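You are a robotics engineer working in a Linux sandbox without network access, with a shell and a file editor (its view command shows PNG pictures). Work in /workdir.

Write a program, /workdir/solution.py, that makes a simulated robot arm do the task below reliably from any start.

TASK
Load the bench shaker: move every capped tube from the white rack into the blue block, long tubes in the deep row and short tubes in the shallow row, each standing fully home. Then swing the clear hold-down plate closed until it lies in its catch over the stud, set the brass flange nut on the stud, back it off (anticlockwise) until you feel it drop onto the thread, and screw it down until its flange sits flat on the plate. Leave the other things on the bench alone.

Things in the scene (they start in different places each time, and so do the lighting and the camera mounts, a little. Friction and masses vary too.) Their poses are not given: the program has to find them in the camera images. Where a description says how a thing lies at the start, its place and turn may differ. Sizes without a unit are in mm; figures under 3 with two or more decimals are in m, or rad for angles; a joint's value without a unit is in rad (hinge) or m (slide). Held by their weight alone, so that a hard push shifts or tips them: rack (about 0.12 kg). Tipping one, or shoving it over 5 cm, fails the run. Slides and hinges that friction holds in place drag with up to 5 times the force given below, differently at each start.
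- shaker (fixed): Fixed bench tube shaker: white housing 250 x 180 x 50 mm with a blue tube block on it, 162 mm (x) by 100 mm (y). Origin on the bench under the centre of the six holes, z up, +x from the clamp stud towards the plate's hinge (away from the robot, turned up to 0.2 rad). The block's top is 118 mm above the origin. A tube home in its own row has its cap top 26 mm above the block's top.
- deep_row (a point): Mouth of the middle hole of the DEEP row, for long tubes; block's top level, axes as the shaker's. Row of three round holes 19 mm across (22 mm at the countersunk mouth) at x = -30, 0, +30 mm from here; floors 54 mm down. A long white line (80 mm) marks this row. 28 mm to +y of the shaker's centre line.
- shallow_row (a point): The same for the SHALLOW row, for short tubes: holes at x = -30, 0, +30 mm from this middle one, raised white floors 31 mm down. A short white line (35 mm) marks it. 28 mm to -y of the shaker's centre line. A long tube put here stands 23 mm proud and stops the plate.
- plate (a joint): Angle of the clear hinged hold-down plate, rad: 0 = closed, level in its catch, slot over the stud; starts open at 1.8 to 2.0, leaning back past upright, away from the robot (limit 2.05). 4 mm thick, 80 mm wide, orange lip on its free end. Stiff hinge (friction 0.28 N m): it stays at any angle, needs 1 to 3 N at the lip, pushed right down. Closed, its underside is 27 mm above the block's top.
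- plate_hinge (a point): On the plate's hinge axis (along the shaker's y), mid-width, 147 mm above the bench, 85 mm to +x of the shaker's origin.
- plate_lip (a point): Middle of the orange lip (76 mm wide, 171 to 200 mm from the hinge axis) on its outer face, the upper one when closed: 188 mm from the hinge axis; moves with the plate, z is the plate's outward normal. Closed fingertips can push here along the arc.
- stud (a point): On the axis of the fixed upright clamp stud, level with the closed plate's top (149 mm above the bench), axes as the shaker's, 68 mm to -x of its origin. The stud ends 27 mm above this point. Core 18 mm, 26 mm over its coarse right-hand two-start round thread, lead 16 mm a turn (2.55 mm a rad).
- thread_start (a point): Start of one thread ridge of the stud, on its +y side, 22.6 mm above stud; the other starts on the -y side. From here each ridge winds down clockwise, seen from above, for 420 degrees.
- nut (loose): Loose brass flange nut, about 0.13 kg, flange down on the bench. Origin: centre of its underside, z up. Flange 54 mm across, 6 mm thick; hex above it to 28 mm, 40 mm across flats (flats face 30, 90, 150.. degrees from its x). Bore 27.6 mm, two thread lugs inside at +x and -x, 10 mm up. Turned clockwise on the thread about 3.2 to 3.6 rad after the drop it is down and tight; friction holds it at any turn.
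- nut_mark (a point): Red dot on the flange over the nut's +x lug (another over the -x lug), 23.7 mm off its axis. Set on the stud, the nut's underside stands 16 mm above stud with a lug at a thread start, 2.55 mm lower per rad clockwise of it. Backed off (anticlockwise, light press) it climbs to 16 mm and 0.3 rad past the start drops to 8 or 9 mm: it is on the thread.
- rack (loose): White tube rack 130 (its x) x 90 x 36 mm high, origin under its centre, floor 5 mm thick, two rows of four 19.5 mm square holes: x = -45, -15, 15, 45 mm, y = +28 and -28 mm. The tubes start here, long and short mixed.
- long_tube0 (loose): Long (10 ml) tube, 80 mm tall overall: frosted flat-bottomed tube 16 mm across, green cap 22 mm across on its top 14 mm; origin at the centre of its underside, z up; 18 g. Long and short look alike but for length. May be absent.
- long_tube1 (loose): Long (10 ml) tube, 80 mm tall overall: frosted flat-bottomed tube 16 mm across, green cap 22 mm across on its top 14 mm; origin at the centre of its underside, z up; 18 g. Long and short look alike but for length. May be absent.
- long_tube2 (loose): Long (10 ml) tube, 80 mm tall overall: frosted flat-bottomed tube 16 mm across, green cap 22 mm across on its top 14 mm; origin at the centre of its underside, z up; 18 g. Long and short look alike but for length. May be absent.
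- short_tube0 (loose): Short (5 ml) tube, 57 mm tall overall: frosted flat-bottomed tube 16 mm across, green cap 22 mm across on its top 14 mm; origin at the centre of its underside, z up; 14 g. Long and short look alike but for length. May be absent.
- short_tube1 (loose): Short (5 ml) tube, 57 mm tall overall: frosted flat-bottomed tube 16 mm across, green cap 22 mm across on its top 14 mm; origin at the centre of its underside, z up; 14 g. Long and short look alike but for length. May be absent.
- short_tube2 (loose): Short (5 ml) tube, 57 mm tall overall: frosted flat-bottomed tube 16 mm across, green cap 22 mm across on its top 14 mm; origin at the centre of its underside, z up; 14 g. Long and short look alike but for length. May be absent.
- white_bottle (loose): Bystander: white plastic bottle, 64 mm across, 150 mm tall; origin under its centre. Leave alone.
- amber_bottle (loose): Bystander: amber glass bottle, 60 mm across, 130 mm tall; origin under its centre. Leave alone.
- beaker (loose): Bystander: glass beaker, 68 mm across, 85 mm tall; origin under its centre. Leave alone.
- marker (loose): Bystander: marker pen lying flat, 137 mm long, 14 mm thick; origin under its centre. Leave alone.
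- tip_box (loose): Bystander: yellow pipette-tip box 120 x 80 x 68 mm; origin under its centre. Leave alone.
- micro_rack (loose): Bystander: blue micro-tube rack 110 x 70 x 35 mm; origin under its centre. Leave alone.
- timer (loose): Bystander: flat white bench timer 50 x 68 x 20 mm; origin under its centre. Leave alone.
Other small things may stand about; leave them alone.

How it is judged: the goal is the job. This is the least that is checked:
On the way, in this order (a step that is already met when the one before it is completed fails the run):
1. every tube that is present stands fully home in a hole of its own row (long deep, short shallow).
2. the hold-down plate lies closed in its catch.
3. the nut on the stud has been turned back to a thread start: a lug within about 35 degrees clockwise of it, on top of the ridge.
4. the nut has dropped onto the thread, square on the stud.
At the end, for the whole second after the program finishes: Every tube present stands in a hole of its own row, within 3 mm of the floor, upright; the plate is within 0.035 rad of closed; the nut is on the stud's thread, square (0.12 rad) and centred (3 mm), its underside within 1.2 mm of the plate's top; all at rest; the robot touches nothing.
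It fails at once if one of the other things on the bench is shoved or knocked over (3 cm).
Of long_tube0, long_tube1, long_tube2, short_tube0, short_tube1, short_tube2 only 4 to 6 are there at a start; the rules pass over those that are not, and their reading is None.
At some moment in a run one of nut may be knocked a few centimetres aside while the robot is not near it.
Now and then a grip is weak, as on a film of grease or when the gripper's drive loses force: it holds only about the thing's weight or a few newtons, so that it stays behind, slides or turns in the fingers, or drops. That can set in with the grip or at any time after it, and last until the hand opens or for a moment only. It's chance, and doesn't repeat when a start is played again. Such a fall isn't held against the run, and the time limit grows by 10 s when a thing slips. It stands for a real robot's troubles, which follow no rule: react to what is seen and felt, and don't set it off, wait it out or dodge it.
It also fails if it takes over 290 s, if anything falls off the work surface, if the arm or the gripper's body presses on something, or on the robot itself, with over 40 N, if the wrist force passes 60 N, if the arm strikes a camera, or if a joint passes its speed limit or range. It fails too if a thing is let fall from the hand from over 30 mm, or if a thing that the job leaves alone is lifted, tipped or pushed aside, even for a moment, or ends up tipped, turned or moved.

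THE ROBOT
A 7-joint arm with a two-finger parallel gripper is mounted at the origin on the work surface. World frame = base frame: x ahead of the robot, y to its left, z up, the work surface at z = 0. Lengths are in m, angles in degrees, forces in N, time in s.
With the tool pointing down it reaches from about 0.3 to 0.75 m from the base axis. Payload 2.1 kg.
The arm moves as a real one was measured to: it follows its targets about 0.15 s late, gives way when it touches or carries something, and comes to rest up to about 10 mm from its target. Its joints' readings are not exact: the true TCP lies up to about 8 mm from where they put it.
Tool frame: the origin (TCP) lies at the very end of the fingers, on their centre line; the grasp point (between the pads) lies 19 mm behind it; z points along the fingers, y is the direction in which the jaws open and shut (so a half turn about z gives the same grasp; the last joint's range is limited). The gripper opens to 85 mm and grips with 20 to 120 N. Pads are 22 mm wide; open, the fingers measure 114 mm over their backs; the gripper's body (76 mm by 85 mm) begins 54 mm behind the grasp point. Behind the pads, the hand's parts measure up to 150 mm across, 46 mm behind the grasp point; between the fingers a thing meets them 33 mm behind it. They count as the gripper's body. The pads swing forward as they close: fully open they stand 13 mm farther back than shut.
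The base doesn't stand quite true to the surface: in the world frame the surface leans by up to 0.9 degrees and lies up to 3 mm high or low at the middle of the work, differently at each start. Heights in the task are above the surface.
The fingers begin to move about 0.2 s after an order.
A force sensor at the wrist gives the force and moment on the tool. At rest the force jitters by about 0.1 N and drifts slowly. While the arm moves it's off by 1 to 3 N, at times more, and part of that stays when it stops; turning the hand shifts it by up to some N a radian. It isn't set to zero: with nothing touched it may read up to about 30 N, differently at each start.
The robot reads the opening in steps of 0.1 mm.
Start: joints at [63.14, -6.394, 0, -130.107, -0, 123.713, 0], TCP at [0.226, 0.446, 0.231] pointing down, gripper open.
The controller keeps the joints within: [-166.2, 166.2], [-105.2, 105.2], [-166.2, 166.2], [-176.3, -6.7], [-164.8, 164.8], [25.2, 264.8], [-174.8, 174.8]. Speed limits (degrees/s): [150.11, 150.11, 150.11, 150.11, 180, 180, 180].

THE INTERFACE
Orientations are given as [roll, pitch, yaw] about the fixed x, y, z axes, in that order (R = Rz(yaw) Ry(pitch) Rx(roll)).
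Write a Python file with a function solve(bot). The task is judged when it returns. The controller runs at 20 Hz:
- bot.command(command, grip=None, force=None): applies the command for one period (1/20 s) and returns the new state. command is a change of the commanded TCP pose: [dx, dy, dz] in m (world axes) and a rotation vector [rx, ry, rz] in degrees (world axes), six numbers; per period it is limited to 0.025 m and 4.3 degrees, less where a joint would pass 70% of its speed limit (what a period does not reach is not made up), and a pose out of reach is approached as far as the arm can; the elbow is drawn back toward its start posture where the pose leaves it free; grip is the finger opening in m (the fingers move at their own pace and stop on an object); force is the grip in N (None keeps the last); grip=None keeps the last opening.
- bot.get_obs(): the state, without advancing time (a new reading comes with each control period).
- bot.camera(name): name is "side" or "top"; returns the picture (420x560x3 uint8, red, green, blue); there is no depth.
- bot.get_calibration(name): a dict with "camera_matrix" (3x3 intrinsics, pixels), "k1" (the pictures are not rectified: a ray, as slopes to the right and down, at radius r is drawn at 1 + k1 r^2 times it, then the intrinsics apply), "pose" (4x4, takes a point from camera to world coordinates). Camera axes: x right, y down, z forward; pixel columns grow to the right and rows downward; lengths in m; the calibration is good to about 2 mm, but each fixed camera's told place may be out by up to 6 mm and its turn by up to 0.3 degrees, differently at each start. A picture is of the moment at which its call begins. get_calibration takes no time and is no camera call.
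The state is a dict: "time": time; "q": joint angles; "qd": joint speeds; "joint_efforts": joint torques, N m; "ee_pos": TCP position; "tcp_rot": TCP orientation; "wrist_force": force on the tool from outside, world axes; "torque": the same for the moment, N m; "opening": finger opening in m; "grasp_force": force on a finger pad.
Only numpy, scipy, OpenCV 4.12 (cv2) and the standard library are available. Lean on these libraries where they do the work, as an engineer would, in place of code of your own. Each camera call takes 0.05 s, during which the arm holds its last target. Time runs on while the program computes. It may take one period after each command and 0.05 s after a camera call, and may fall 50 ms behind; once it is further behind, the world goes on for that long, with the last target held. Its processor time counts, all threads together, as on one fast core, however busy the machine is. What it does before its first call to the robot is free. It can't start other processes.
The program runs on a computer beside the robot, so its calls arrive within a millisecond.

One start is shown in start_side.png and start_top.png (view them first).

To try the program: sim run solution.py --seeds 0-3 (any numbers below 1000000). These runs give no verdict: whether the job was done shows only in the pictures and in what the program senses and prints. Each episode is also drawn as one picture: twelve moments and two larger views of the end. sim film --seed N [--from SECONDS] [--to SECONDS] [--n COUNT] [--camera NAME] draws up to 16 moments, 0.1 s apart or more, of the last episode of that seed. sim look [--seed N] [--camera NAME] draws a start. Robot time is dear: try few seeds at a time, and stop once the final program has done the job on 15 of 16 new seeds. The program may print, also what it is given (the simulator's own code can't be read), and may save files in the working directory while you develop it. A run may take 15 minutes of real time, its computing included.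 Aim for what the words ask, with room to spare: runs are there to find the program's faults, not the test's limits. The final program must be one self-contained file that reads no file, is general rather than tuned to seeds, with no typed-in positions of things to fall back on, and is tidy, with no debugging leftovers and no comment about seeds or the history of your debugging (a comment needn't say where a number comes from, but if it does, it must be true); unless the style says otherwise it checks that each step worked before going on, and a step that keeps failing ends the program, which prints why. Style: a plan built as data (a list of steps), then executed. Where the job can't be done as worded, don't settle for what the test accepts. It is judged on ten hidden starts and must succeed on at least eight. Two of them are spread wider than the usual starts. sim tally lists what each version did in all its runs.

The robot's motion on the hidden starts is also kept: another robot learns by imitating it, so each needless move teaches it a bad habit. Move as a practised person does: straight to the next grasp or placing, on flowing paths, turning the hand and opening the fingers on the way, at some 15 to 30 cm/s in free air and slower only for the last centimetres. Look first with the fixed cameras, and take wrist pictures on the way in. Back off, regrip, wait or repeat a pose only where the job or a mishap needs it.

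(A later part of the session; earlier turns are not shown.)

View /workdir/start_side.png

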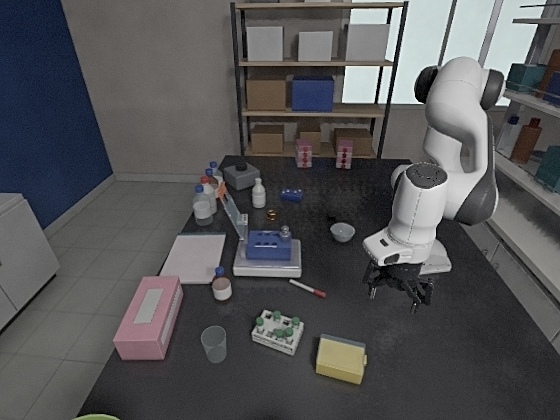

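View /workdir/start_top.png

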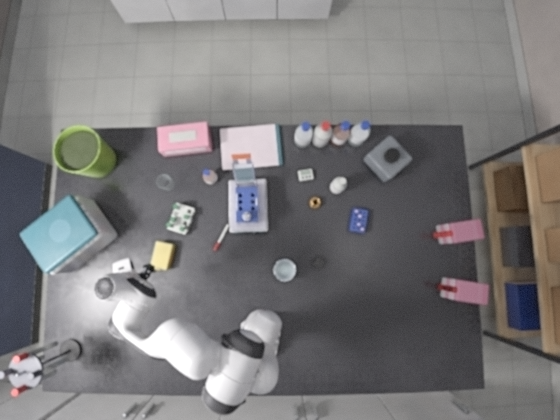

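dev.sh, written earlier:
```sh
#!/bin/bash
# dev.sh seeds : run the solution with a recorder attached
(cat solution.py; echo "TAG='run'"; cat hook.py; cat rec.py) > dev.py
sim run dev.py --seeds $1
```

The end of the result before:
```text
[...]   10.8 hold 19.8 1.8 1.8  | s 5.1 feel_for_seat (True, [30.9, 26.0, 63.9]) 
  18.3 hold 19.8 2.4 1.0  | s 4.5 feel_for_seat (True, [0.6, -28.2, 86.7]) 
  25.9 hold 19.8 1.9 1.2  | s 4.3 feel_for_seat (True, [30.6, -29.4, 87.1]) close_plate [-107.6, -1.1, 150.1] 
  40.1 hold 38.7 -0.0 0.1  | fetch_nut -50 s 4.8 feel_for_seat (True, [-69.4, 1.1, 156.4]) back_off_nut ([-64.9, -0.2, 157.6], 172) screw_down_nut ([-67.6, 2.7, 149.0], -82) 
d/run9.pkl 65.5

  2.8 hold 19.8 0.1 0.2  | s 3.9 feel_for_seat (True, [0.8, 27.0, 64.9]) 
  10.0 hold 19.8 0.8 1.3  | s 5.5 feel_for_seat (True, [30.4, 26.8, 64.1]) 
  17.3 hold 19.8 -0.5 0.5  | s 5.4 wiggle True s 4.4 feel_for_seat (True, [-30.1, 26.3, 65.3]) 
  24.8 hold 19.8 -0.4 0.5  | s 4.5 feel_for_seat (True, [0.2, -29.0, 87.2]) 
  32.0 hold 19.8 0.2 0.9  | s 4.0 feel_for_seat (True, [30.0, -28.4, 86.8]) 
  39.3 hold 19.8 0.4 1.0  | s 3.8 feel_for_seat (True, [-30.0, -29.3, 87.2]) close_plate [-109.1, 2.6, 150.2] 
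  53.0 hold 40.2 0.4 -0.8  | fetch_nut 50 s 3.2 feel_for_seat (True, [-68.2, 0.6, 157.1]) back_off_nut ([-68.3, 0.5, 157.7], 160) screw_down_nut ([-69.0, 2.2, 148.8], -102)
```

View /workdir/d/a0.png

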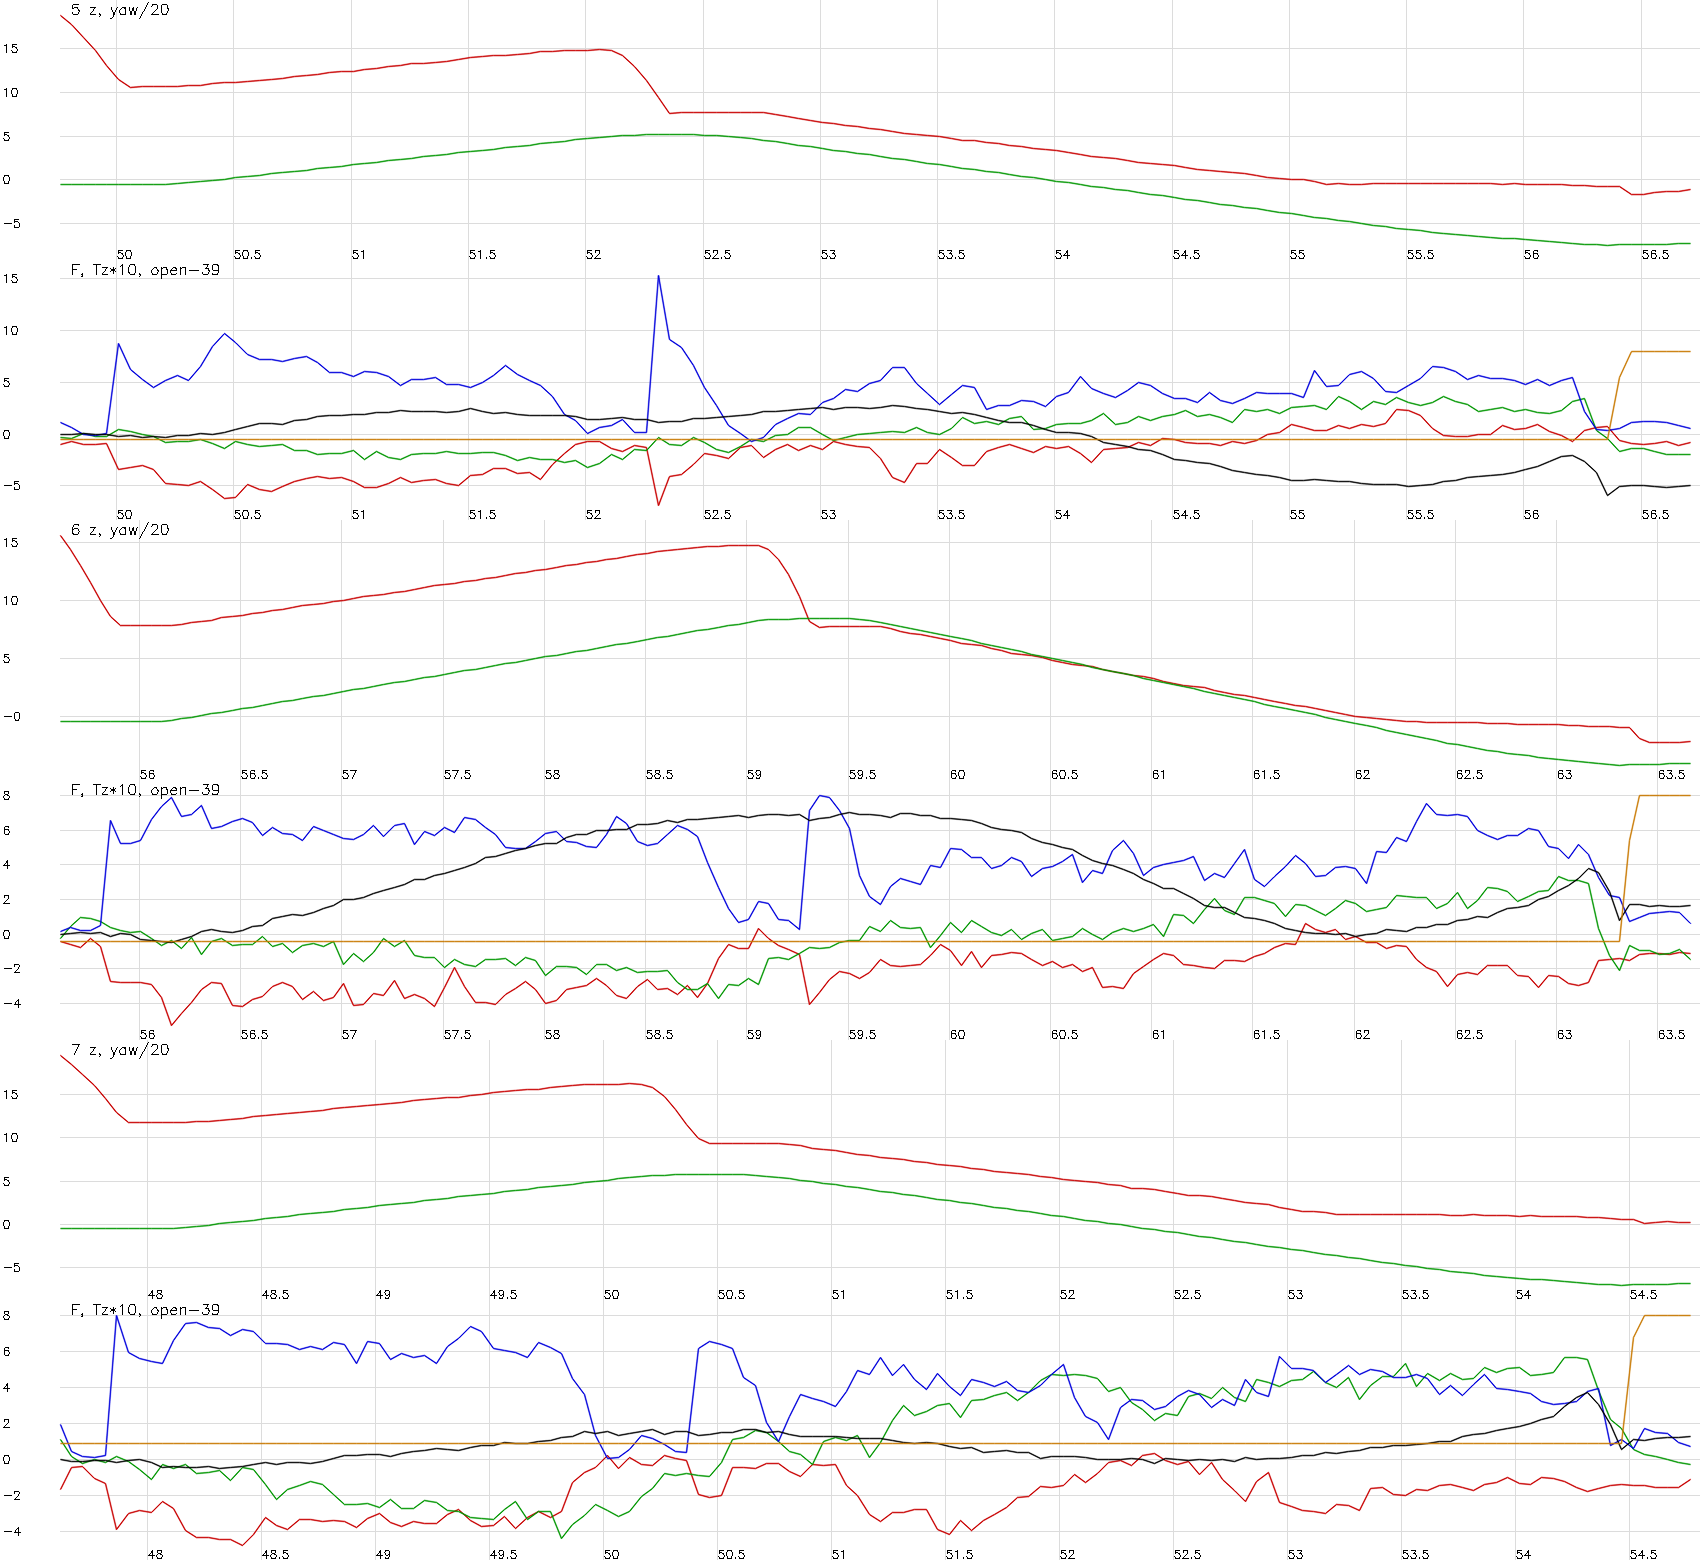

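```bash
cd /workdir && sed -n 1,620p solution.py
```

```bash
cd /workdir && sed -n 620,1250p solution.py
```

```bash
cd /workdir && sim tally; cat dev.sh hook.py rec.py; ls; sim --help
```

```text
"""Load the bench shaker: tubes into the block, plate closed, flange nut screwed down.

Positions are in the bench frame: the base frame, levelled to the bench's surface. The Survey
keeps that frame true for both cameras and for the hand, by watching the wrist as it works.
"""
from collections import Counter, deque, namedtuple
from contextlib import suppress
from functools import cached_property, partial
from itertools import product

import cv2
import numpy as np
from scipy.ndimage import uniform_filter1d
from scipy.spatial.transform import Rotation

cv2.setNumThreads(1)

MM = 1e-3
DEG = np.pi / 180
PERIOD = 0.05
UP = np.array([0.0, 0.0, 1.0])

# Sizes of the things. Lists of holes and the arguments of box() and prism() are in mm.
LONG, SHORT = 0.080, 0.057
CAP_WIDTH, CAP_HEIGHT = 0.022, 0.014
RACK_FLOOR, RACK_TOP = 0.005, 0.036
RACK_HOLES = [(x, y) for y in (28, -28) for x in (-45, -15, 15, 45)]
DECK_TOP, BLOCK_TOP = 0.056, 0.118
SEATED_TOP = BLOCK_TOP + 0.026
BLOCK_HOLES = {LONG: [(0, 28), (30, 28), (-30, 28)], SHORT: [(0, -28), (30, -28), (-30, -28)]}
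HINGE = np.array([0.085, 0.0, 0.147])
PLATE_LENGTH, PLATE_TOP = 0.200, 0.149
STUD = np.array([-0.068, 0.0, PLATE_TOP])
STUD_HEIGHT = 0.027
THREAD_LEAD = 0.00255  # per radian
THREAD_CREST = PLATE_TOP + 0.0157  # the nut's underside just before it drops

# How things are held.
PAD_HALF_WIDTH = 0.011
TUBE_OPENING, TUBE_GRIP, TUBE_BITE = 0.038, 40.0, 0.020  # bite: fingertips below the cap's top
NUT_OPENING, NUT_GRIP, NUT_TIPS = 0.058, 60.0, 0.011  # tips: fingertips above the underside


class Mishap(Exception):
    """A step did not work; it may be tried again."""


class WeakGrip(Mishap):
    """The grip gave way while the thing could still be put back."""


# ---------------------------------------------------------------- geometry

def rot_z(angle):
    c, s = np.cos(angle), np.sin(angle)
    return np.array([[c, -s, 0], [s, c, 0], [0, 0, 1.0]])


def rot_vec(vector):
    return cv2.Rodrigues(np.asarray(vector, float))[0]


def turn_between(start, end):
    return Rotation.from_matrix(end @ start.T).as_rotvec()


def hand_down(yaw, lean=0.0):
    """Tool orientation with the fingers down, their tips leaning towards the yaw's direction."""
    return rot_z(yaw) @ rot_vec([0, -lean, 0]) @ np.diag([1.0, -1.0, -1.0])


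def yaw_of(rot):
    return np.arctan2(rot[1, 0], rot[0, 0])


def wrap(angle, period=2 * np.pi):
    return (angle + period / 2) % period - period / 2


def smoothstep(s):
    s = np.clip(s, 0, 1)
    return s * s * (3 - 2 * s)


def at_z(point, z):
    return np.array([point[0], point[1], z])


def place(pose, points):
    """Points of a thing that stands on the bench at pose (x, y, yaw)."""
    return np.asarray(points, float) @ rot_z(pose[2]).T + at_z(pose, 0)


def carry(frame, points):
    return np.asarray(points) @ frame[:3, :3].T + frame[:3, 3]


def box(xs, ys, zs):
    return np.array([(x, y, z) for x in xs for y in ys for z in zs], float) * MM


def prism(x, y, radius, zs, sides=16):
    a = np.arange(sides) * 2 * np.pi / sides
    return np.vstack([np.c_[x + radius * np.cos(a), y + radius * np.sin(a), np.full(sides, z)]
                      for z in zs]) * MM


# Link offset, link length and twist of each joint (modified Denavit-Hartenberg).
LINKS = [(0, 0.333, 0), (0, 0, -90), (0, 0.316, 90), (0.0825, 0, 90),
         (-0.0825, 0.384, -90), (0, 0, 90), (0.088, 0, 90)]
LINK_FRAMES = np.array([[[1, 0, 0, a],
                         [0, np.cos(t * DEG), -np.sin(t * DEG), -d * np.sin(t * DEG)],
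                         [0, np.sin(t * DEG), np.cos(t * DEG), d * np.cos(t * DEG)],
                         [0, 0, 0, 1]] for a, d, t in LINKS])
FLANGE, TOOL = 0.107, 0.2804  # along the last joint's axis


def joint_frames(q):
    turns = np.tile(np.eye(4), (7, 1, 1))
    turns[:, 0, 0] = turns[:, 1, 1] = np.cos(q)
    turns[:, 1, 0], turns[:, 0, 1] = np.sin(q), -np.sin(q)
    frames = LINK_FRAMES @ turns
    for i in range(1, 7):
        frames[i] = frames[i - 1] @ frames[i]
    return frames


def jacobian(frames, along):
    axes, origins = frames[:, :3, 2], frames[:, :3, 3]
    return np.vstack([np.cross(axes, origins[6] + along * axes[6] - origins).T, axes.T])


def pad_setback(opening):
    """How far the fingertips stand behind the TCP at this opening."""
    return 0.0547 - np.sqrt(0.055 ** 2 - (opening / 2 - 0.006) ** 2)


# ---------------------------------------------------------------- pictures

class Camera:
    def __init__(self, name, matrix, k1, rot, pos):
        self.name, self.matrix, self.k1, self.rot, self.pos = name, matrix, k1, rot, pos
        self.blur = {"side": 0.5, "top": 0.9}[name]  # pixels

    def project(self, points):
        local = (np.asarray(points) - self.pos) @ self.rot
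        slope = local[..., :2] / local[..., 2:]
        slope = slope * (1 + self.k1 * (slope ** 2).sum(-1, keepdims=True))
        return slope * np.diag(self.matrix)[:2] + self.matrix[:2, 2]

    def at_height(self, pixels, z):
        pixels = np.asarray(pixels, float)
        slope = cv2.undistortPoints(pixels.reshape(-1, 1, 2), self.matrix, np.array([self.k1, 0, 0, 0]))[:, 0]
        ray = np.c_[slope, np.ones(len(slope))] @ self.rot.T
        return (self.pos + ray * (z - self.pos[2]) / ray[:, 2:]).reshape(pixels.shape[:-1] + (3,))

    def plan_view(self, image, pose, z, half, step):
        """The picture as a map of the plane at height z, in the axes of pose."""
        x, y = np.meshgrid(*[np.arange(-half, half + 1) * step] * 2)
        pixels = self.project(place(pose, np.dstack([x, y, np.full_like(x, z)])))
        return cv2.remap(np.float32(image), np.float32(pixels), None, cv2.INTER_LINEAR)

    def match(self, image, pose, z, template, reach, step):
        """Score and pose of the best shift of a plan-view template."""
        view = self.plan_view(image, pose, z, len(template) // 2 + reach, step)
        _, score, _, at = cv2.minMaxLoc(cv2.matchTemplate(view, template, cv2.TM_CCOEFF_NORMED))
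        return score, pose + rot_z(pose[2]) @ [(at[0] - reach) * step, (at[1] - reach) * step, 0]

    def blobs(self, mask, z):
        """(centre, area, points) on the plane at height z of each blob within the arm's reach."""
        count, labels, stats, centres = cv2.connectedComponentsWithStats(np.uint8(mask))
        found = []
        for i, centre in enumerate(self.at_height(centres, z)):
            if i and stats[i, 4] >= 6 and centre[0] > 0.15 and 0.25 < np.hypot(*centre[:2]) < 0.82:
                left, top, width, height = stats[i, :4]
                pixels = np.argwhere(labels[top:top + height, left:left + width] == i)[:, ::-1] + (left, top)
                cell = self.at_height(centres[i] + np.eye(2), z) - centre
                found.append((centre, stats[i, 4] * abs(np.linalg.det(cell[:, :2])), self.at_height(pixels, z)))
        return found


class Sketch:
    """Compares a patch of a picture with a drawing made of convex parts, to a fraction of a pixel.

    A part is (points, paint). Later parts cover earlier ones, paint 0 is the background, and the
    colour of each paint is taken from the picture, so the lighting does not matter.
    """
    FINE = 4

    def __init__(self, camera, image, outline, margin=3):
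        self.camera = camera
        pixels = camera.project(outline)
        size = np.array(image.shape[1::-1])
        self.corner = np.clip(np.floor(pixels.min(0)) - margin, 0, size - 2).astype(int)
        far = np.clip(np.ceil(pixels.max(0)) + margin + 1, self.corner + 2, size).astype(int)
        patch = np.float32(image[self.corner[1]:far[1], self.corner[0]:far[0]])
        h, w = self.shape = patch.shape[:2]
        mask = np.zeros((h, w), np.uint8)
        cv2.fillConvexPoly(mask, cv2.convexHull(np.int32(np.round(pixels - self.corner))), 1)
        self.mask = cv2.dilate(mask, np.ones((2 * margin + 1,) * 2, np.uint8)).ravel() > 0
        self.cell = np.kron(np.arange(h * w).reshape(h, w), np.ones((self.FINE,) * 2, int)).ravel()
        self.seen = patch.reshape(h * w, -1)[self.mask]
        self.misfit = None

    def cover(self, parts):
        """The share of each paint in each pixel."""
        h, w = self.shape
        canvas = np.zeros((h * self.FINE, w * self.FINE), np.uint8)
        pixels = self.camera.project(np.vstack([points for points, _ in parts])) - self.corner
        pixels = np.int32(np.round(((pixels + 0.5) * self.FINE - 0.5) * 16))
        at = 0
        for points, paint in parts:
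            cv2.fillConvexPoly(canvas, cv2.convexHull(pixels[at:at + len(points)]), paint, shift=4)
            at += len(points)
        n = max(paint for _, paint in parts) + 1
        share = np.float32(np.bincount(self.cell * n + canvas.ravel(), minlength=h * w * n))
        share = cv2.GaussianBlur(share.reshape(h, w, n), (0, 0), self.camera.blur)
        return share.reshape(h * w, n)[self.mask] / self.FINE ** 2

    def fit(self, draw, start, steps, rounds=8, outlier=30.0):
        """The parameters with which draw(parameters) looks most like the patch."""
        x, steps = np.array(start, float), np.array(steps)
        weight = np.ones(len(self.seen))
        for _ in range(rounds):
            share = self.cover(draw(x))
            for _ in range(2):
                weighted = share.T * weight
                colours = np.linalg.solve(weighted @ share + 1e-3 * np.eye(len(weighted)), weighted @ self.seen)
                error = self.seen - share @ colours
                weight = 1 / (1 + (error ** 2).mean(1) / outlier ** 2)
            root = np.sqrt(weight)[:, None]
            slope = np.array([((self.cover(draw(x + d)) - self.cover(draw(x - d))) @ colours * root).ravel() / 2
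                              for d in np.diag(steps)])
            move = np.linalg.solve(slope @ slope.T + 10 * np.eye(len(x)), slope @ (error * root).ravel())
            x += np.clip(1.2 * move, -3, 3) * steps
            if np.abs(move).max() < 0.07:
                break
        self.misfit = np.mean(1 - weight)
        return x


def placed(parts, pose):
    return [(place(pose, points), paint) for points, paint in parts]


def greenness(image):
    """About 30 on a cap, and zero on grey and on the block's blue."""
    return image[..., 1] - 0.8 * image[..., 0] - 0.2 * image[..., 2]


def is_green(image):
    return (image[..., 1] - image[..., 2] > 12) & (image[..., 1] - image[..., 0] > 22)


def edge_shift(image, pixels, normals, contrast, reach=5.0):
    """Shift, and its covariance, that lays an outline on an edge which brightens along its normals."""
    grey = cv2.GaussianBlur(cv2.cvtColor(image, cv2.COLOR_RGB2GRAY), (0, 0), 0.6)
    half = np.float32(normals[:, None] / 2)

    def rise(centres, offsets):
        at = np.float32(centres[:, None] + offsets[:, None] * normals[:, None])
        return cv2.remap(grey, at + half, None, cv2.INTER_CUBIC) - cv2.remap(grey, at - half, None, cv2.INTER_CUBIC)

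    wide = np.arange(-1.5 * reach, 1.5 * reach + 0.01, 0.25)
    strength = np.sqrt(np.maximum(rise(pixels, wide), 0))
    shifts = np.dstack(np.meshgrid(*[np.arange(-reach, reach + 0.01, 0.5)] * 2)).reshape(-1, 2)
    index = np.round((shifts @ normals.T - wide[0]) / 0.25).astype(int)
    rough = shifts[np.argmax(strength[np.arange(len(pixels)), index].mean(1) - 0.02 * (shifts ** 2).sum(1))]

    near = np.arange(-1.5, 1.51, 0.25)
    profile = rise(pixels + rough, near)
    peak = profile.max(1)
    clear = (peak > contrast) & (np.abs(near[profile.argmax(1)]) < 1.4)
    if clear.mean() < 0.6:
        return None
    crest = np.maximum(profile - 0.6 * peak[:, None], 0)[clear]
    offset, normals = crest @ near / crest.sum(1), normals[clear]
    shift = np.zeros(2)
    for _ in range(5):
        weight = 1 / (1 + ((offset - normals @ shift) / 0.4) ** 2)
        information = (normals.T * weight) @ normals + 1e-3 * np.eye(2)
        shift = np.linalg.solve(information, (normals.T * weight) @ offset)
    return rough + shift, 0.5 ** 2 * np.linalg.inv(information) + 0.25 ** 2 * np.eye(2)


def outward_normals(pixels, inside):
    normals = np.gradient(pixels, axis=0)[:, ::-1] * [1, -1]
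    normals /= np.linalg.norm(normals, axis=1, keepdims=True)
    return normals * np.sign(((pixels - inside) * normals).sum(1, keepdims=True))


# ---------------------------------------------------------------- finding the things

def rough_shaker(camera, image):
    blue = (image[..., 2] - image[..., 0]) / (image.sum(2) + 60) > 0.12
    blobs = camera.blobs(blue, BLOCK_TOP)
    if not blobs:
        raise Mishap("no blue block in view")
    (x, y), _, angle = cv2.minAreaRect(np.float32(max(blobs, key=lambda blob: blob[1])[2][:, :2]))
    yaw = wrap(angle * DEG, np.pi / 2)
    return np.array([x, y, yaw]) + rot_z(yaw) @ [0.008, 0, 0]


def fit_shaker(camera, image, pose):
    """The shaker's pose from the six holes and the two white lines."""
    holes = BLOCK_HOLES[LONG] + BLOCK_HOLES[SHORT]
    grey = image.mean(2)
    x, y = np.meshgrid(*[np.arange(-32, 33) * 1.5] * 2)
    template = 1.0 * ((abs(x) < 40) & (abs(y - 44) < 2.5) | (abs(x) < 17.5) & (abs(y + 44) < 2.5))
    template -= 0.6 * sum(np.hypot(x - u, y - v) < 9 for u, v in holes)
    template = cv2.GaussianBlur(np.float32(template), (0, 0), 2)
    score, pose = camera.match(grey, pose, BLOCK_TOP, template, 20, 1.5 * MM)
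    if score < 0.5:
        raise Mishap(f"the {camera.name} camera cannot make out the block's holes")
    marks = [(box((-40, 40), (42.3, 46.3), [118]), 1), (box((-17.5, 17.5), (-46.3, -42.3), [118]), 2)]
    marks += [(prism(u, v, 8.5, [118]), 3 + i) for i, (u, v) in enumerate(holes)]
    for _ in range(2):
        sketch = Sketch(camera, grey, place(pose, box((-44, 48), (-46, 47), [118])), margin=0)
        pose = sketch.fit(partial(placed, marks), pose, [1.5 * MM, 1.5 * MM, 0.03])
    return pose


def cap_shape(hole, top):
    return prism(*hole, CAP_WIDTH / 2 / MM, [(top - CAP_HEIGHT) / MM, top / MM])


def rough_rack(side, side_image, top, top_image):
    caps = side.blobs(is_green(side_image), 0.065)
    if not caps:
        raise Mishap("no green caps in view")
    centre = np.median(np.vstack([points for _, _, points in caps]), axis=0)
    x, y = np.meshgrid(*[np.arange(-20, 21) * 4.0] * 2)
    template = cv2.GaussianBlur(np.float32((abs(x) < 65) & (abs(y) < 47)), (0, 0), 1)
    bright = np.ascontiguousarray(top_image[..., 1])
    tries = [top.match(bright, np.r_[centre[:2], yaw], 0.03, template, 16, 4 * MM)
             for yaw in np.arange(-90, 90, 6) * DEG]
    return max(tries, key=lambda found: found[0])[1]


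def fit_rack(camera, image, pose, tubes):
    """The rack's pose from its outline; tubes maps each filled hole to its tube's length."""
    parts = [(box((-65, 65), (-45, 45), (0, 36)), 1), (box((-65, 65), (-45, 45), [36]), 2)]
    parts += [(box((x - 10, x + 10), (y - 10, y + 10), [36]), 3) for x, y in RACK_HOLES]
    parts += [(prism(*hole, 8, (36, length / MM), 8), 4) for hole, length in tubes.items()]
    parts += [(cap_shape(hole, RACK_FLOOR + length), 5) for hole, length in tubes.items()]
    sketch = Sketch(camera, image, place(pose, box((-68, 68), (-48, 48), (0, 40))))
    return sketch.fit(partial(placed, parts), pose, [1.5 * MM, 1.5 * MM, 0.03], rounds=10, outlier=40)


def fit_caps(camera, image, pose, tubes):
    """The rack's pose, shifted so that it agrees with the caps."""
    rack = [(place(pose, box((-65, 65), (-45, 45), (0, 36))), 1)]
    caps = [(cap_shape(hole, RACK_FLOOR + length), 2) for hole, length in tubes.items()]
    sketch = Sketch(camera, greenness(image), place(pose, box((-62, 62), (-45, 45), (40, 90))))
    return np.r_[sketch.fit(lambda xy: rack + placed(caps, np.r_[xy, pose[2]]), pose[:2], [1.5 * MM] * 2), pose[2]]


def caps_seen(camera, image, pose, options):
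    """Those of the options (hole, height of the cap's top) where a green cap is, one to a hole."""
    shapes = {option: place(pose, cap_shape(*option)) for option in options}
    sketch = Sketch(camera, image, np.vstack(list(shapes.values())))
    green = greenness(sketch.seen)
    tint = max(0, np.percentile(green, 30))
    covers = {option: sketch.cover([(shape, 1)])[:, 1] for option, shape in shapes.items()}
    unexplained, found = np.clip((green - tint) / 24, 0, 1), {}
    while True:
        scores = {option: cover @ unexplained / cover.sum()
                  for option, cover in covers.items() if option[0] not in found}
        if not scores or max(scores.values()) < 0.38:
            return found
        hole, top = max(scores, key=scores.get)
        found[hole] = top
        unexplained = np.maximum(unexplained - covers[hole, top], 0)


def tubes_in_rack(camera, image, pose):
    lengths = {RACK_FLOOR + length: length for length in (LONG, SHORT)}
    found = caps_seen(camera, image, pose, [(hole, top) for hole in RACK_HOLES for top in lengths])
    return {hole: lengths[top] for hole, top in found.items()}


def plate_point(angle, radius, height=0.0):
    """A point of the plate, in the shaker's axes."""
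    return HINGE + rot_vec([0, angle, 0]) @ [-radius, 0, height]


def plate_angle(camera, image, shaker):
    """The hinge angle at which the lip falls on the most orange."""
    angles = np.arange(-0.05, 2.15, 0.01)
    lip = box((-196, -185, -175), (-30, -15, 0, 15, 30), [2])
    points = HINGE + lip @ Rotation.from_rotvec(np.outer(angles, [0, 1, 0])).as_matrix().transpose(0, 2, 1)
    red, green, blue = cv2.split(cv2.remap(image, np.float32(camera.project(place(shaker, points))), None,
                                           cv2.INTER_LINEAR))
    score = np.maximum(np.minimum(red - green, 3 * (green - blue)), 0).mean(1)
    if score.max() < 15:
        return None
    return np.average(angles, weights=np.maximum(score - 0.75 * score.max(), 0))


NUT_PARTS = [(prism(0, 0, 27, (0, 6), 24), 1), (prism(0, 0, 23.1, (6, 28), 6), 2),
             (prism(0, 0, 23.1, [28], 6), 3), (prism(0, 0, 13.8, [28]), 4)]


def rough_nut(camera, image):
    """The brass-coloured ring of the nut's size, seen from above."""
    red, green, blue = cv2.split(image)
    brass = (red - blue > 22) & (green - blue > 11) & (red - green > 4) & (red - green < 1.6 * (green - blue))
    x, y = np.meshgrid(*[np.arange(-13, 14) * 3.0] * 2)
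    ring = cv2.GaussianBlur(np.float32((np.hypot(x, y) < 26) & (np.hypot(x, y) > 10)), (0, 0), 1.3)
    tries = [camera.match(red - 0.5 * blue, at_z(centre, 0), 0.015, ring, 3, 3 * MM)
             for centre, area, _ in camera.blobs(brass, 0.015) if 0.0009 < area < 0.005]
    score, pose = max(tries, key=lambda found: found[0], default=(0, None))
    return pose if score > 0.6 else None


def fit_nut(camera, image, pose, rounds=8):
    """The nut's place for a given turn, and how badly that fits."""
    sketch = Sketch(camera, image, place(pose, prism(0, 0, 28, (0, 28))), margin=2)
    xy = sketch.fit(lambda xy: placed(NUT_PARTS, np.r_[xy, pose[2]]), pose[:2], [1.5 * MM] * 2, rounds, outlier=40)
    return np.r_[xy, pose[2]], sketch.misfit


def sample(image, camera, points):
    pixels = np.float32(camera.project(points))
    values = cv2.remap(np.float32(image), pixels.reshape(-1, pixels.shape[-2], 2), None, cv2.INTER_LINEAR)
    return values.reshape(pixels.shape[:-1])


def find_stray(cameras, before, after, length, support, known_caps):
    """Cap centre and axis (cap to bottom) of a tube that is in the pictures after but not in those before.

    support(points) gives the height of the known surface there; known_caps are centres of caps to pass over.
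    """
    gains, bodies = [], []
    for camera, old, new in zip(cameras, before, after):
        gain = cv2.GaussianBlur(greenness(new) - np.maximum(greenness(old), 0), (0, 0), 0.8)
        gain[(new[..., 1] < new[..., 0] + 6) | (new[..., 1] < new[..., 2] - 12)] = 0
        for cap in known_caps:
            radius = 0.016 * camera.matrix[0, 0] / np.linalg.norm(cap - camera.pos)
            cv2.circle(gain, np.int32(np.round(camera.project(cap))), round(radius), 0, -1)
        gains.append(np.clip(gain, 0, 35))
        change = np.uint8(np.clip((new - old).mean(2) + 128, 0, 255))
        change = np.float32(change) - cv2.medianBlur(change, 17)
        bodies.append(np.clip(np.where(old.mean(2) < 130, change, np.abs(change)), -10, 45))

    side, top = cameras
    blobs = [blob for blob in top.blobs(gains[1] > 8, 0.03) if blob[0][0] > 0.3]
    if not blobs:
        return None
    rays = np.array([[top.at_height(top.project(centre), z) for z in np.arange(0.008, 0.2, 0.002)]
                     for centre, _, _ in blobs])
    scores = sample(gains[0], side, rays) + sample(gains[1], top, rays)
    scores -= 20 * (rays[..., 2] - support(rays)) + 100 * (rays[..., 2] < support(rays) + 0.003)
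    cap = rays.reshape(-1, 3)[scores.argmax()]
    if sample(gains[0], side, cap[None])[0] > 8:
        for _ in range(3):  # cross the rays through the middles of the green spots
            across, through = np.zeros((3, 3)), np.zeros(3)
            for camera, gain in zip(cameras, gains):
                pixels = camera.project(cap) + np.mgrid[-7:8, -7:8].T
                weight = np.maximum(cv2.remap(gain, np.float32(pixels), None, cv2.INTER_LINEAR) - 6, 1e-6)
                ray = camera.at_height(np.tensordot(weight, pixels, 2) / weight.sum(), 0) - camera.pos
                blind = np.eye(3) - np.outer(ray, ray) / (ray @ ray)
                across, through = across + blind, through + blind @ camera.pos
            cap = np.linalg.solve(across, through)

    shaft = length - CAP_HEIGHT / 2
    tilts, yaws = np.meshgrid(np.arange(0, 121, 3) * DEG, np.arange(0, 360, 3) * DEG)
    axes = np.dstack([np.sin(tilts) * np.cos(yaws), np.sin(tilts) * np.sin(yaws), -np.cos(tilts)]).reshape(-1, 3)
    points = cap + axes[:, None] * np.linspace(0.013, shaft - 0.003, 10)[:, None]
    ends = cap + shaft * axes
    hover = ends[:, 2] - 0.008 * np.hypot(*axes.T[:2]) - support(ends)
    scores = sum(sample(body, camera, points).mean(1) for body, camera in zip(bodies, cameras))
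    scores -= 60 * (points[..., 2] < support(points) + 0.002).mean(1) + np.minimum(400 * np.abs(hover), 8)
    axis = axes[scores.argmax()]

    if abs(cap[2] - support(cap) - CAP_WIDTH / 2) < 0.005 and abs(axis[2]) < 0.3:  # lying flat
        cap = at_z(cap, support(cap) + CAP_WIDTH / 2)
        axis = at_z(axis / np.hypot(*axis[:2]), -0.003 / (length - CAP_HEIGHT))
    elif abs(cap[2] - support(cap) - shaft) < 0.005 and axis[2] < -0.9:  # standing
        cap, axis = at_z(cap, support(cap) + shaft), -UP
    return cap, axis / np.linalg.norm(axis)


def hand_points(opening):
    """Points on the outside of the fingers, the gripper and the wrist, in the tool frame."""
    inner, tip = opening / 2 / MM, -pad_setback(opening) / MM
    knuckle = 57 + 0.42 * inner
    half = [box((-11, 0, 11), (inner + 1, inner + 9), (tip, tip - 10)),
            box((-13, 13), (inner + 1, inner + 15), (tip - 22, tip - 38)),
            box((-19, 0, 19), (0.7 * knuckle, knuckle), (-60, -80, -100))]
    return np.vstack(half + [points * [1, -1, 1] for points in half] + [
        prism(0, 0, 43, (-73, -100, -135), 12), prism(0, 0, 52, (-180, -230, -290), 12), prism(60, 60, 28, [-190], 6)])


class Clutter:
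    """Whatever stands on the bench: the space that looks filled from both cameras."""

    def __init__(self, survey, images):
        self.survey, self.images = survey, images

    @cached_property
    def masks(self):
        masks = []
        for image in self.images:
            bench = cv2.medianBlur(np.uint8(image[::3, ::3]), 41)
            change = image - cv2.resize(bench, image.shape[1::-1])
            masks.append(np.float32((change.max(2) > 30) | (np.ptp(change, axis=2) > 18)))
        return masks + [np.float32(change.max(2) < -15)]

    def at(self, points):
        """For each point, from 0 (free) to 1 (filled)."""
        side, top = self.survey.camera("side"), self.survey.camera("top")
        bright = sample(self.masks[0], side, points) * sample(self.masks[1], top, points)
        dark = sample(self.masks[2], top, points)  # a low black thing, or just a shadow
        return np.maximum(bright * (points[..., 2] < 0.17), 0.1 * dark * (points[..., 2] < 0.025))

    def hides(self, points):
        """Whether the side camera sees a thing instead of each point of the bench; glass shows only from there."""
        return sample(self.masks[0], self.survey.camera("side"), points)


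# ---------------------------------------------------------------- calibration while working

Sighting = namedtuple("Sighting", "camera pixel height yaw")
Reading = namedtuple("Reading", "time q qd efforts pos rot force torque opening squeeze")


def reading_of(state):
    return Reading(state["time"], np.radians(state["q"]), np.radians(state["qd"]), np.array(state["joint_efforts"]),
                   np.array(state["ee_pos"]), Rotation.from_euler("xyz", state["tcp_rot"], degrees=True).as_matrix(),
                   np.array(state["wrist_force"]), np.array(state["torque"]), state["opening"], state["grasp_force"])


class Survey:
    """Kalman filter over the errors of the cameras, the bench's level and the joint readings."""
    CAMERAS = {"side": slice(0, 7), "top": slice(7, 14)}  # place, turn, focal length
    BENCH = slice(14, 17)  # height, lean about x and about y
    JOINTS = slice(17, 24)
    SHAKER = slice(24, 27)  # where it is felt to be, against where it is seen
    SPREAD = np.r_[([0.003] * 3 + [0.002] * 3 + [0.002]) * 2, 0.0018, 0.007, 0.007,
                   [0.0025] * 7, 0.0008, 0.0012, 0.0005]
    SAG = np.array([0.95, 0.95, 1.7, 1.7, 1.1, 1.1, 1.1]) * 1e-4  # rad per N m, unseen by the readings
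    USUAL_OFFSET = np.array([0, 0, 0, 0, 0.009, -0.002, 0])  # of the joint readings
    PIVOT = np.array([0.5, 0.0, 0.0])

    def __init__(self, bot):
        self.told = {name: bot.get_calibration(name) for name in self.CAMERAS}
        self.errors = np.zeros(len(self.SPREAD))
        self.covariance = np.diag(self.SPREAD ** 2)

    def levelling(self, errors):
        height, roll, pitch = errors[self.BENCH]
        frame = np.eye(4)
        frame[:3, :3] = rot_vec([-roll, -pitch, 0])
        frame[:3, 3] = self.PIVOT - frame[:3, :3] @ self.PIVOT - height * UP
        return frame

    def camera(self, name, errors=None):
        errors = self.errors if errors is None else errors
        told, own, level = self.told[name], errors[self.CAMERAS[name]], self.levelling(errors)
        pose, matrix = np.array(told["pose"]), np.array(told["camera_matrix"], float)
        matrix[[0, 1], [0, 1]] *= 1 + own[6]
        return Camera(name, matrix, told["k1"], level[:3, :3] @ rot_vec(own[3:6]) @ pose[:3, :3],
                      carry(level, pose[:3, 3] + own[:3]))

    def wrist(self, reading, errors=None):
        """Frame on the last joint's axis, fixed to the link before it."""
        errors = self.errors if errors is None else errors
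        q = reading.q + self.USUAL_OFFSET + errors[self.JOINTS] - self.SAG * reading.efforts
        return self.levelling(errors) @ joint_frames(np.r_[q[:6], 0])[6]

    def hand(self, reading, errors=None):
        """The true tool frame."""
        errors = self.errors if errors is None else errors
        tool = np.eye(4)
        tool[:3, :3] = rot_z(reading.q[6] + errors[self.JOINTS][6])
        tool[:3, 3] = (TOOL + 0.0018) * UP
        return self.wrist(reading, errors) @ tool

    def sighting(self, camera, pose, height):
        """A pose found in a picture, kept as a pixel so that it gains from later corrections."""
        return Sighting(camera.name, camera.project(at_z(pose, height)), height, pose[2])

    def locate(self, sighting, errors=None):
        point = self.camera(sighting.camera, errors).at_height(sighting.pixel, sighting.height)
        return np.r_[point[:2], sighting.yaw]

    def learn(self, mismatch, noise, gate=4.0):
        """Take in that mismatch(errors) should be zero, unless that is beyond belief."""
        gap = mismatch(self.errors)
        slope = np.array([mismatch(self.errors + d) - gap for d in np.eye(len(self.errors)) * 1e-5]).T / 1e-5
        spread = slope @ self.covariance @ slope.T + noise
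        if gap @ np.linalg.solve(spread, gap) > gate ** 2:
            return False
        gain = np.linalg.solve(spread, slope @ self.covariance).T
        self.errors = self.errors - gain @ gap
        self.covariance = self.covariance - gain @ spread @ gain.T
        return True

    def same_thing(self, one, other, doubt):
        return self.learn(lambda errors: (self.locate(one, errors) - self.locate(other, errors))[:2],
                          np.diag(np.square(doubt)))

    def follow_edge(self, name, image, reading, outline, inside, brighter, contrast):
        """Learn from an outline on the wrist, which is brighter (+1) or darker (-1) outside than inside."""
        camera, frame = self.camera(name), self.wrist(reading)
        pixels = camera.project(carry(frame, outline))
        normals = brighter * outward_normals(pixels, camera.project(carry(frame, inside)))
        found = edge_shift(image, pixels, normals, contrast)
        if found is None:
            return False
        mark = outline.mean(0)
        seen = camera.project(carry(frame, mark)) + found[0]
        return self.learn(
            lambda errors: self.camera(name, errors).project(carry(self.wrist(reading, errors), mark)) - seen, found[1])

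    def watch_wrist_cap(self, image, reading):
        """Top camera: the dark, sloping cap over the last joint."""
        a = np.arange(50, 311, 13) * DEG
        centre = np.array([-0.2, 1.5, -69.6]) * MM
```

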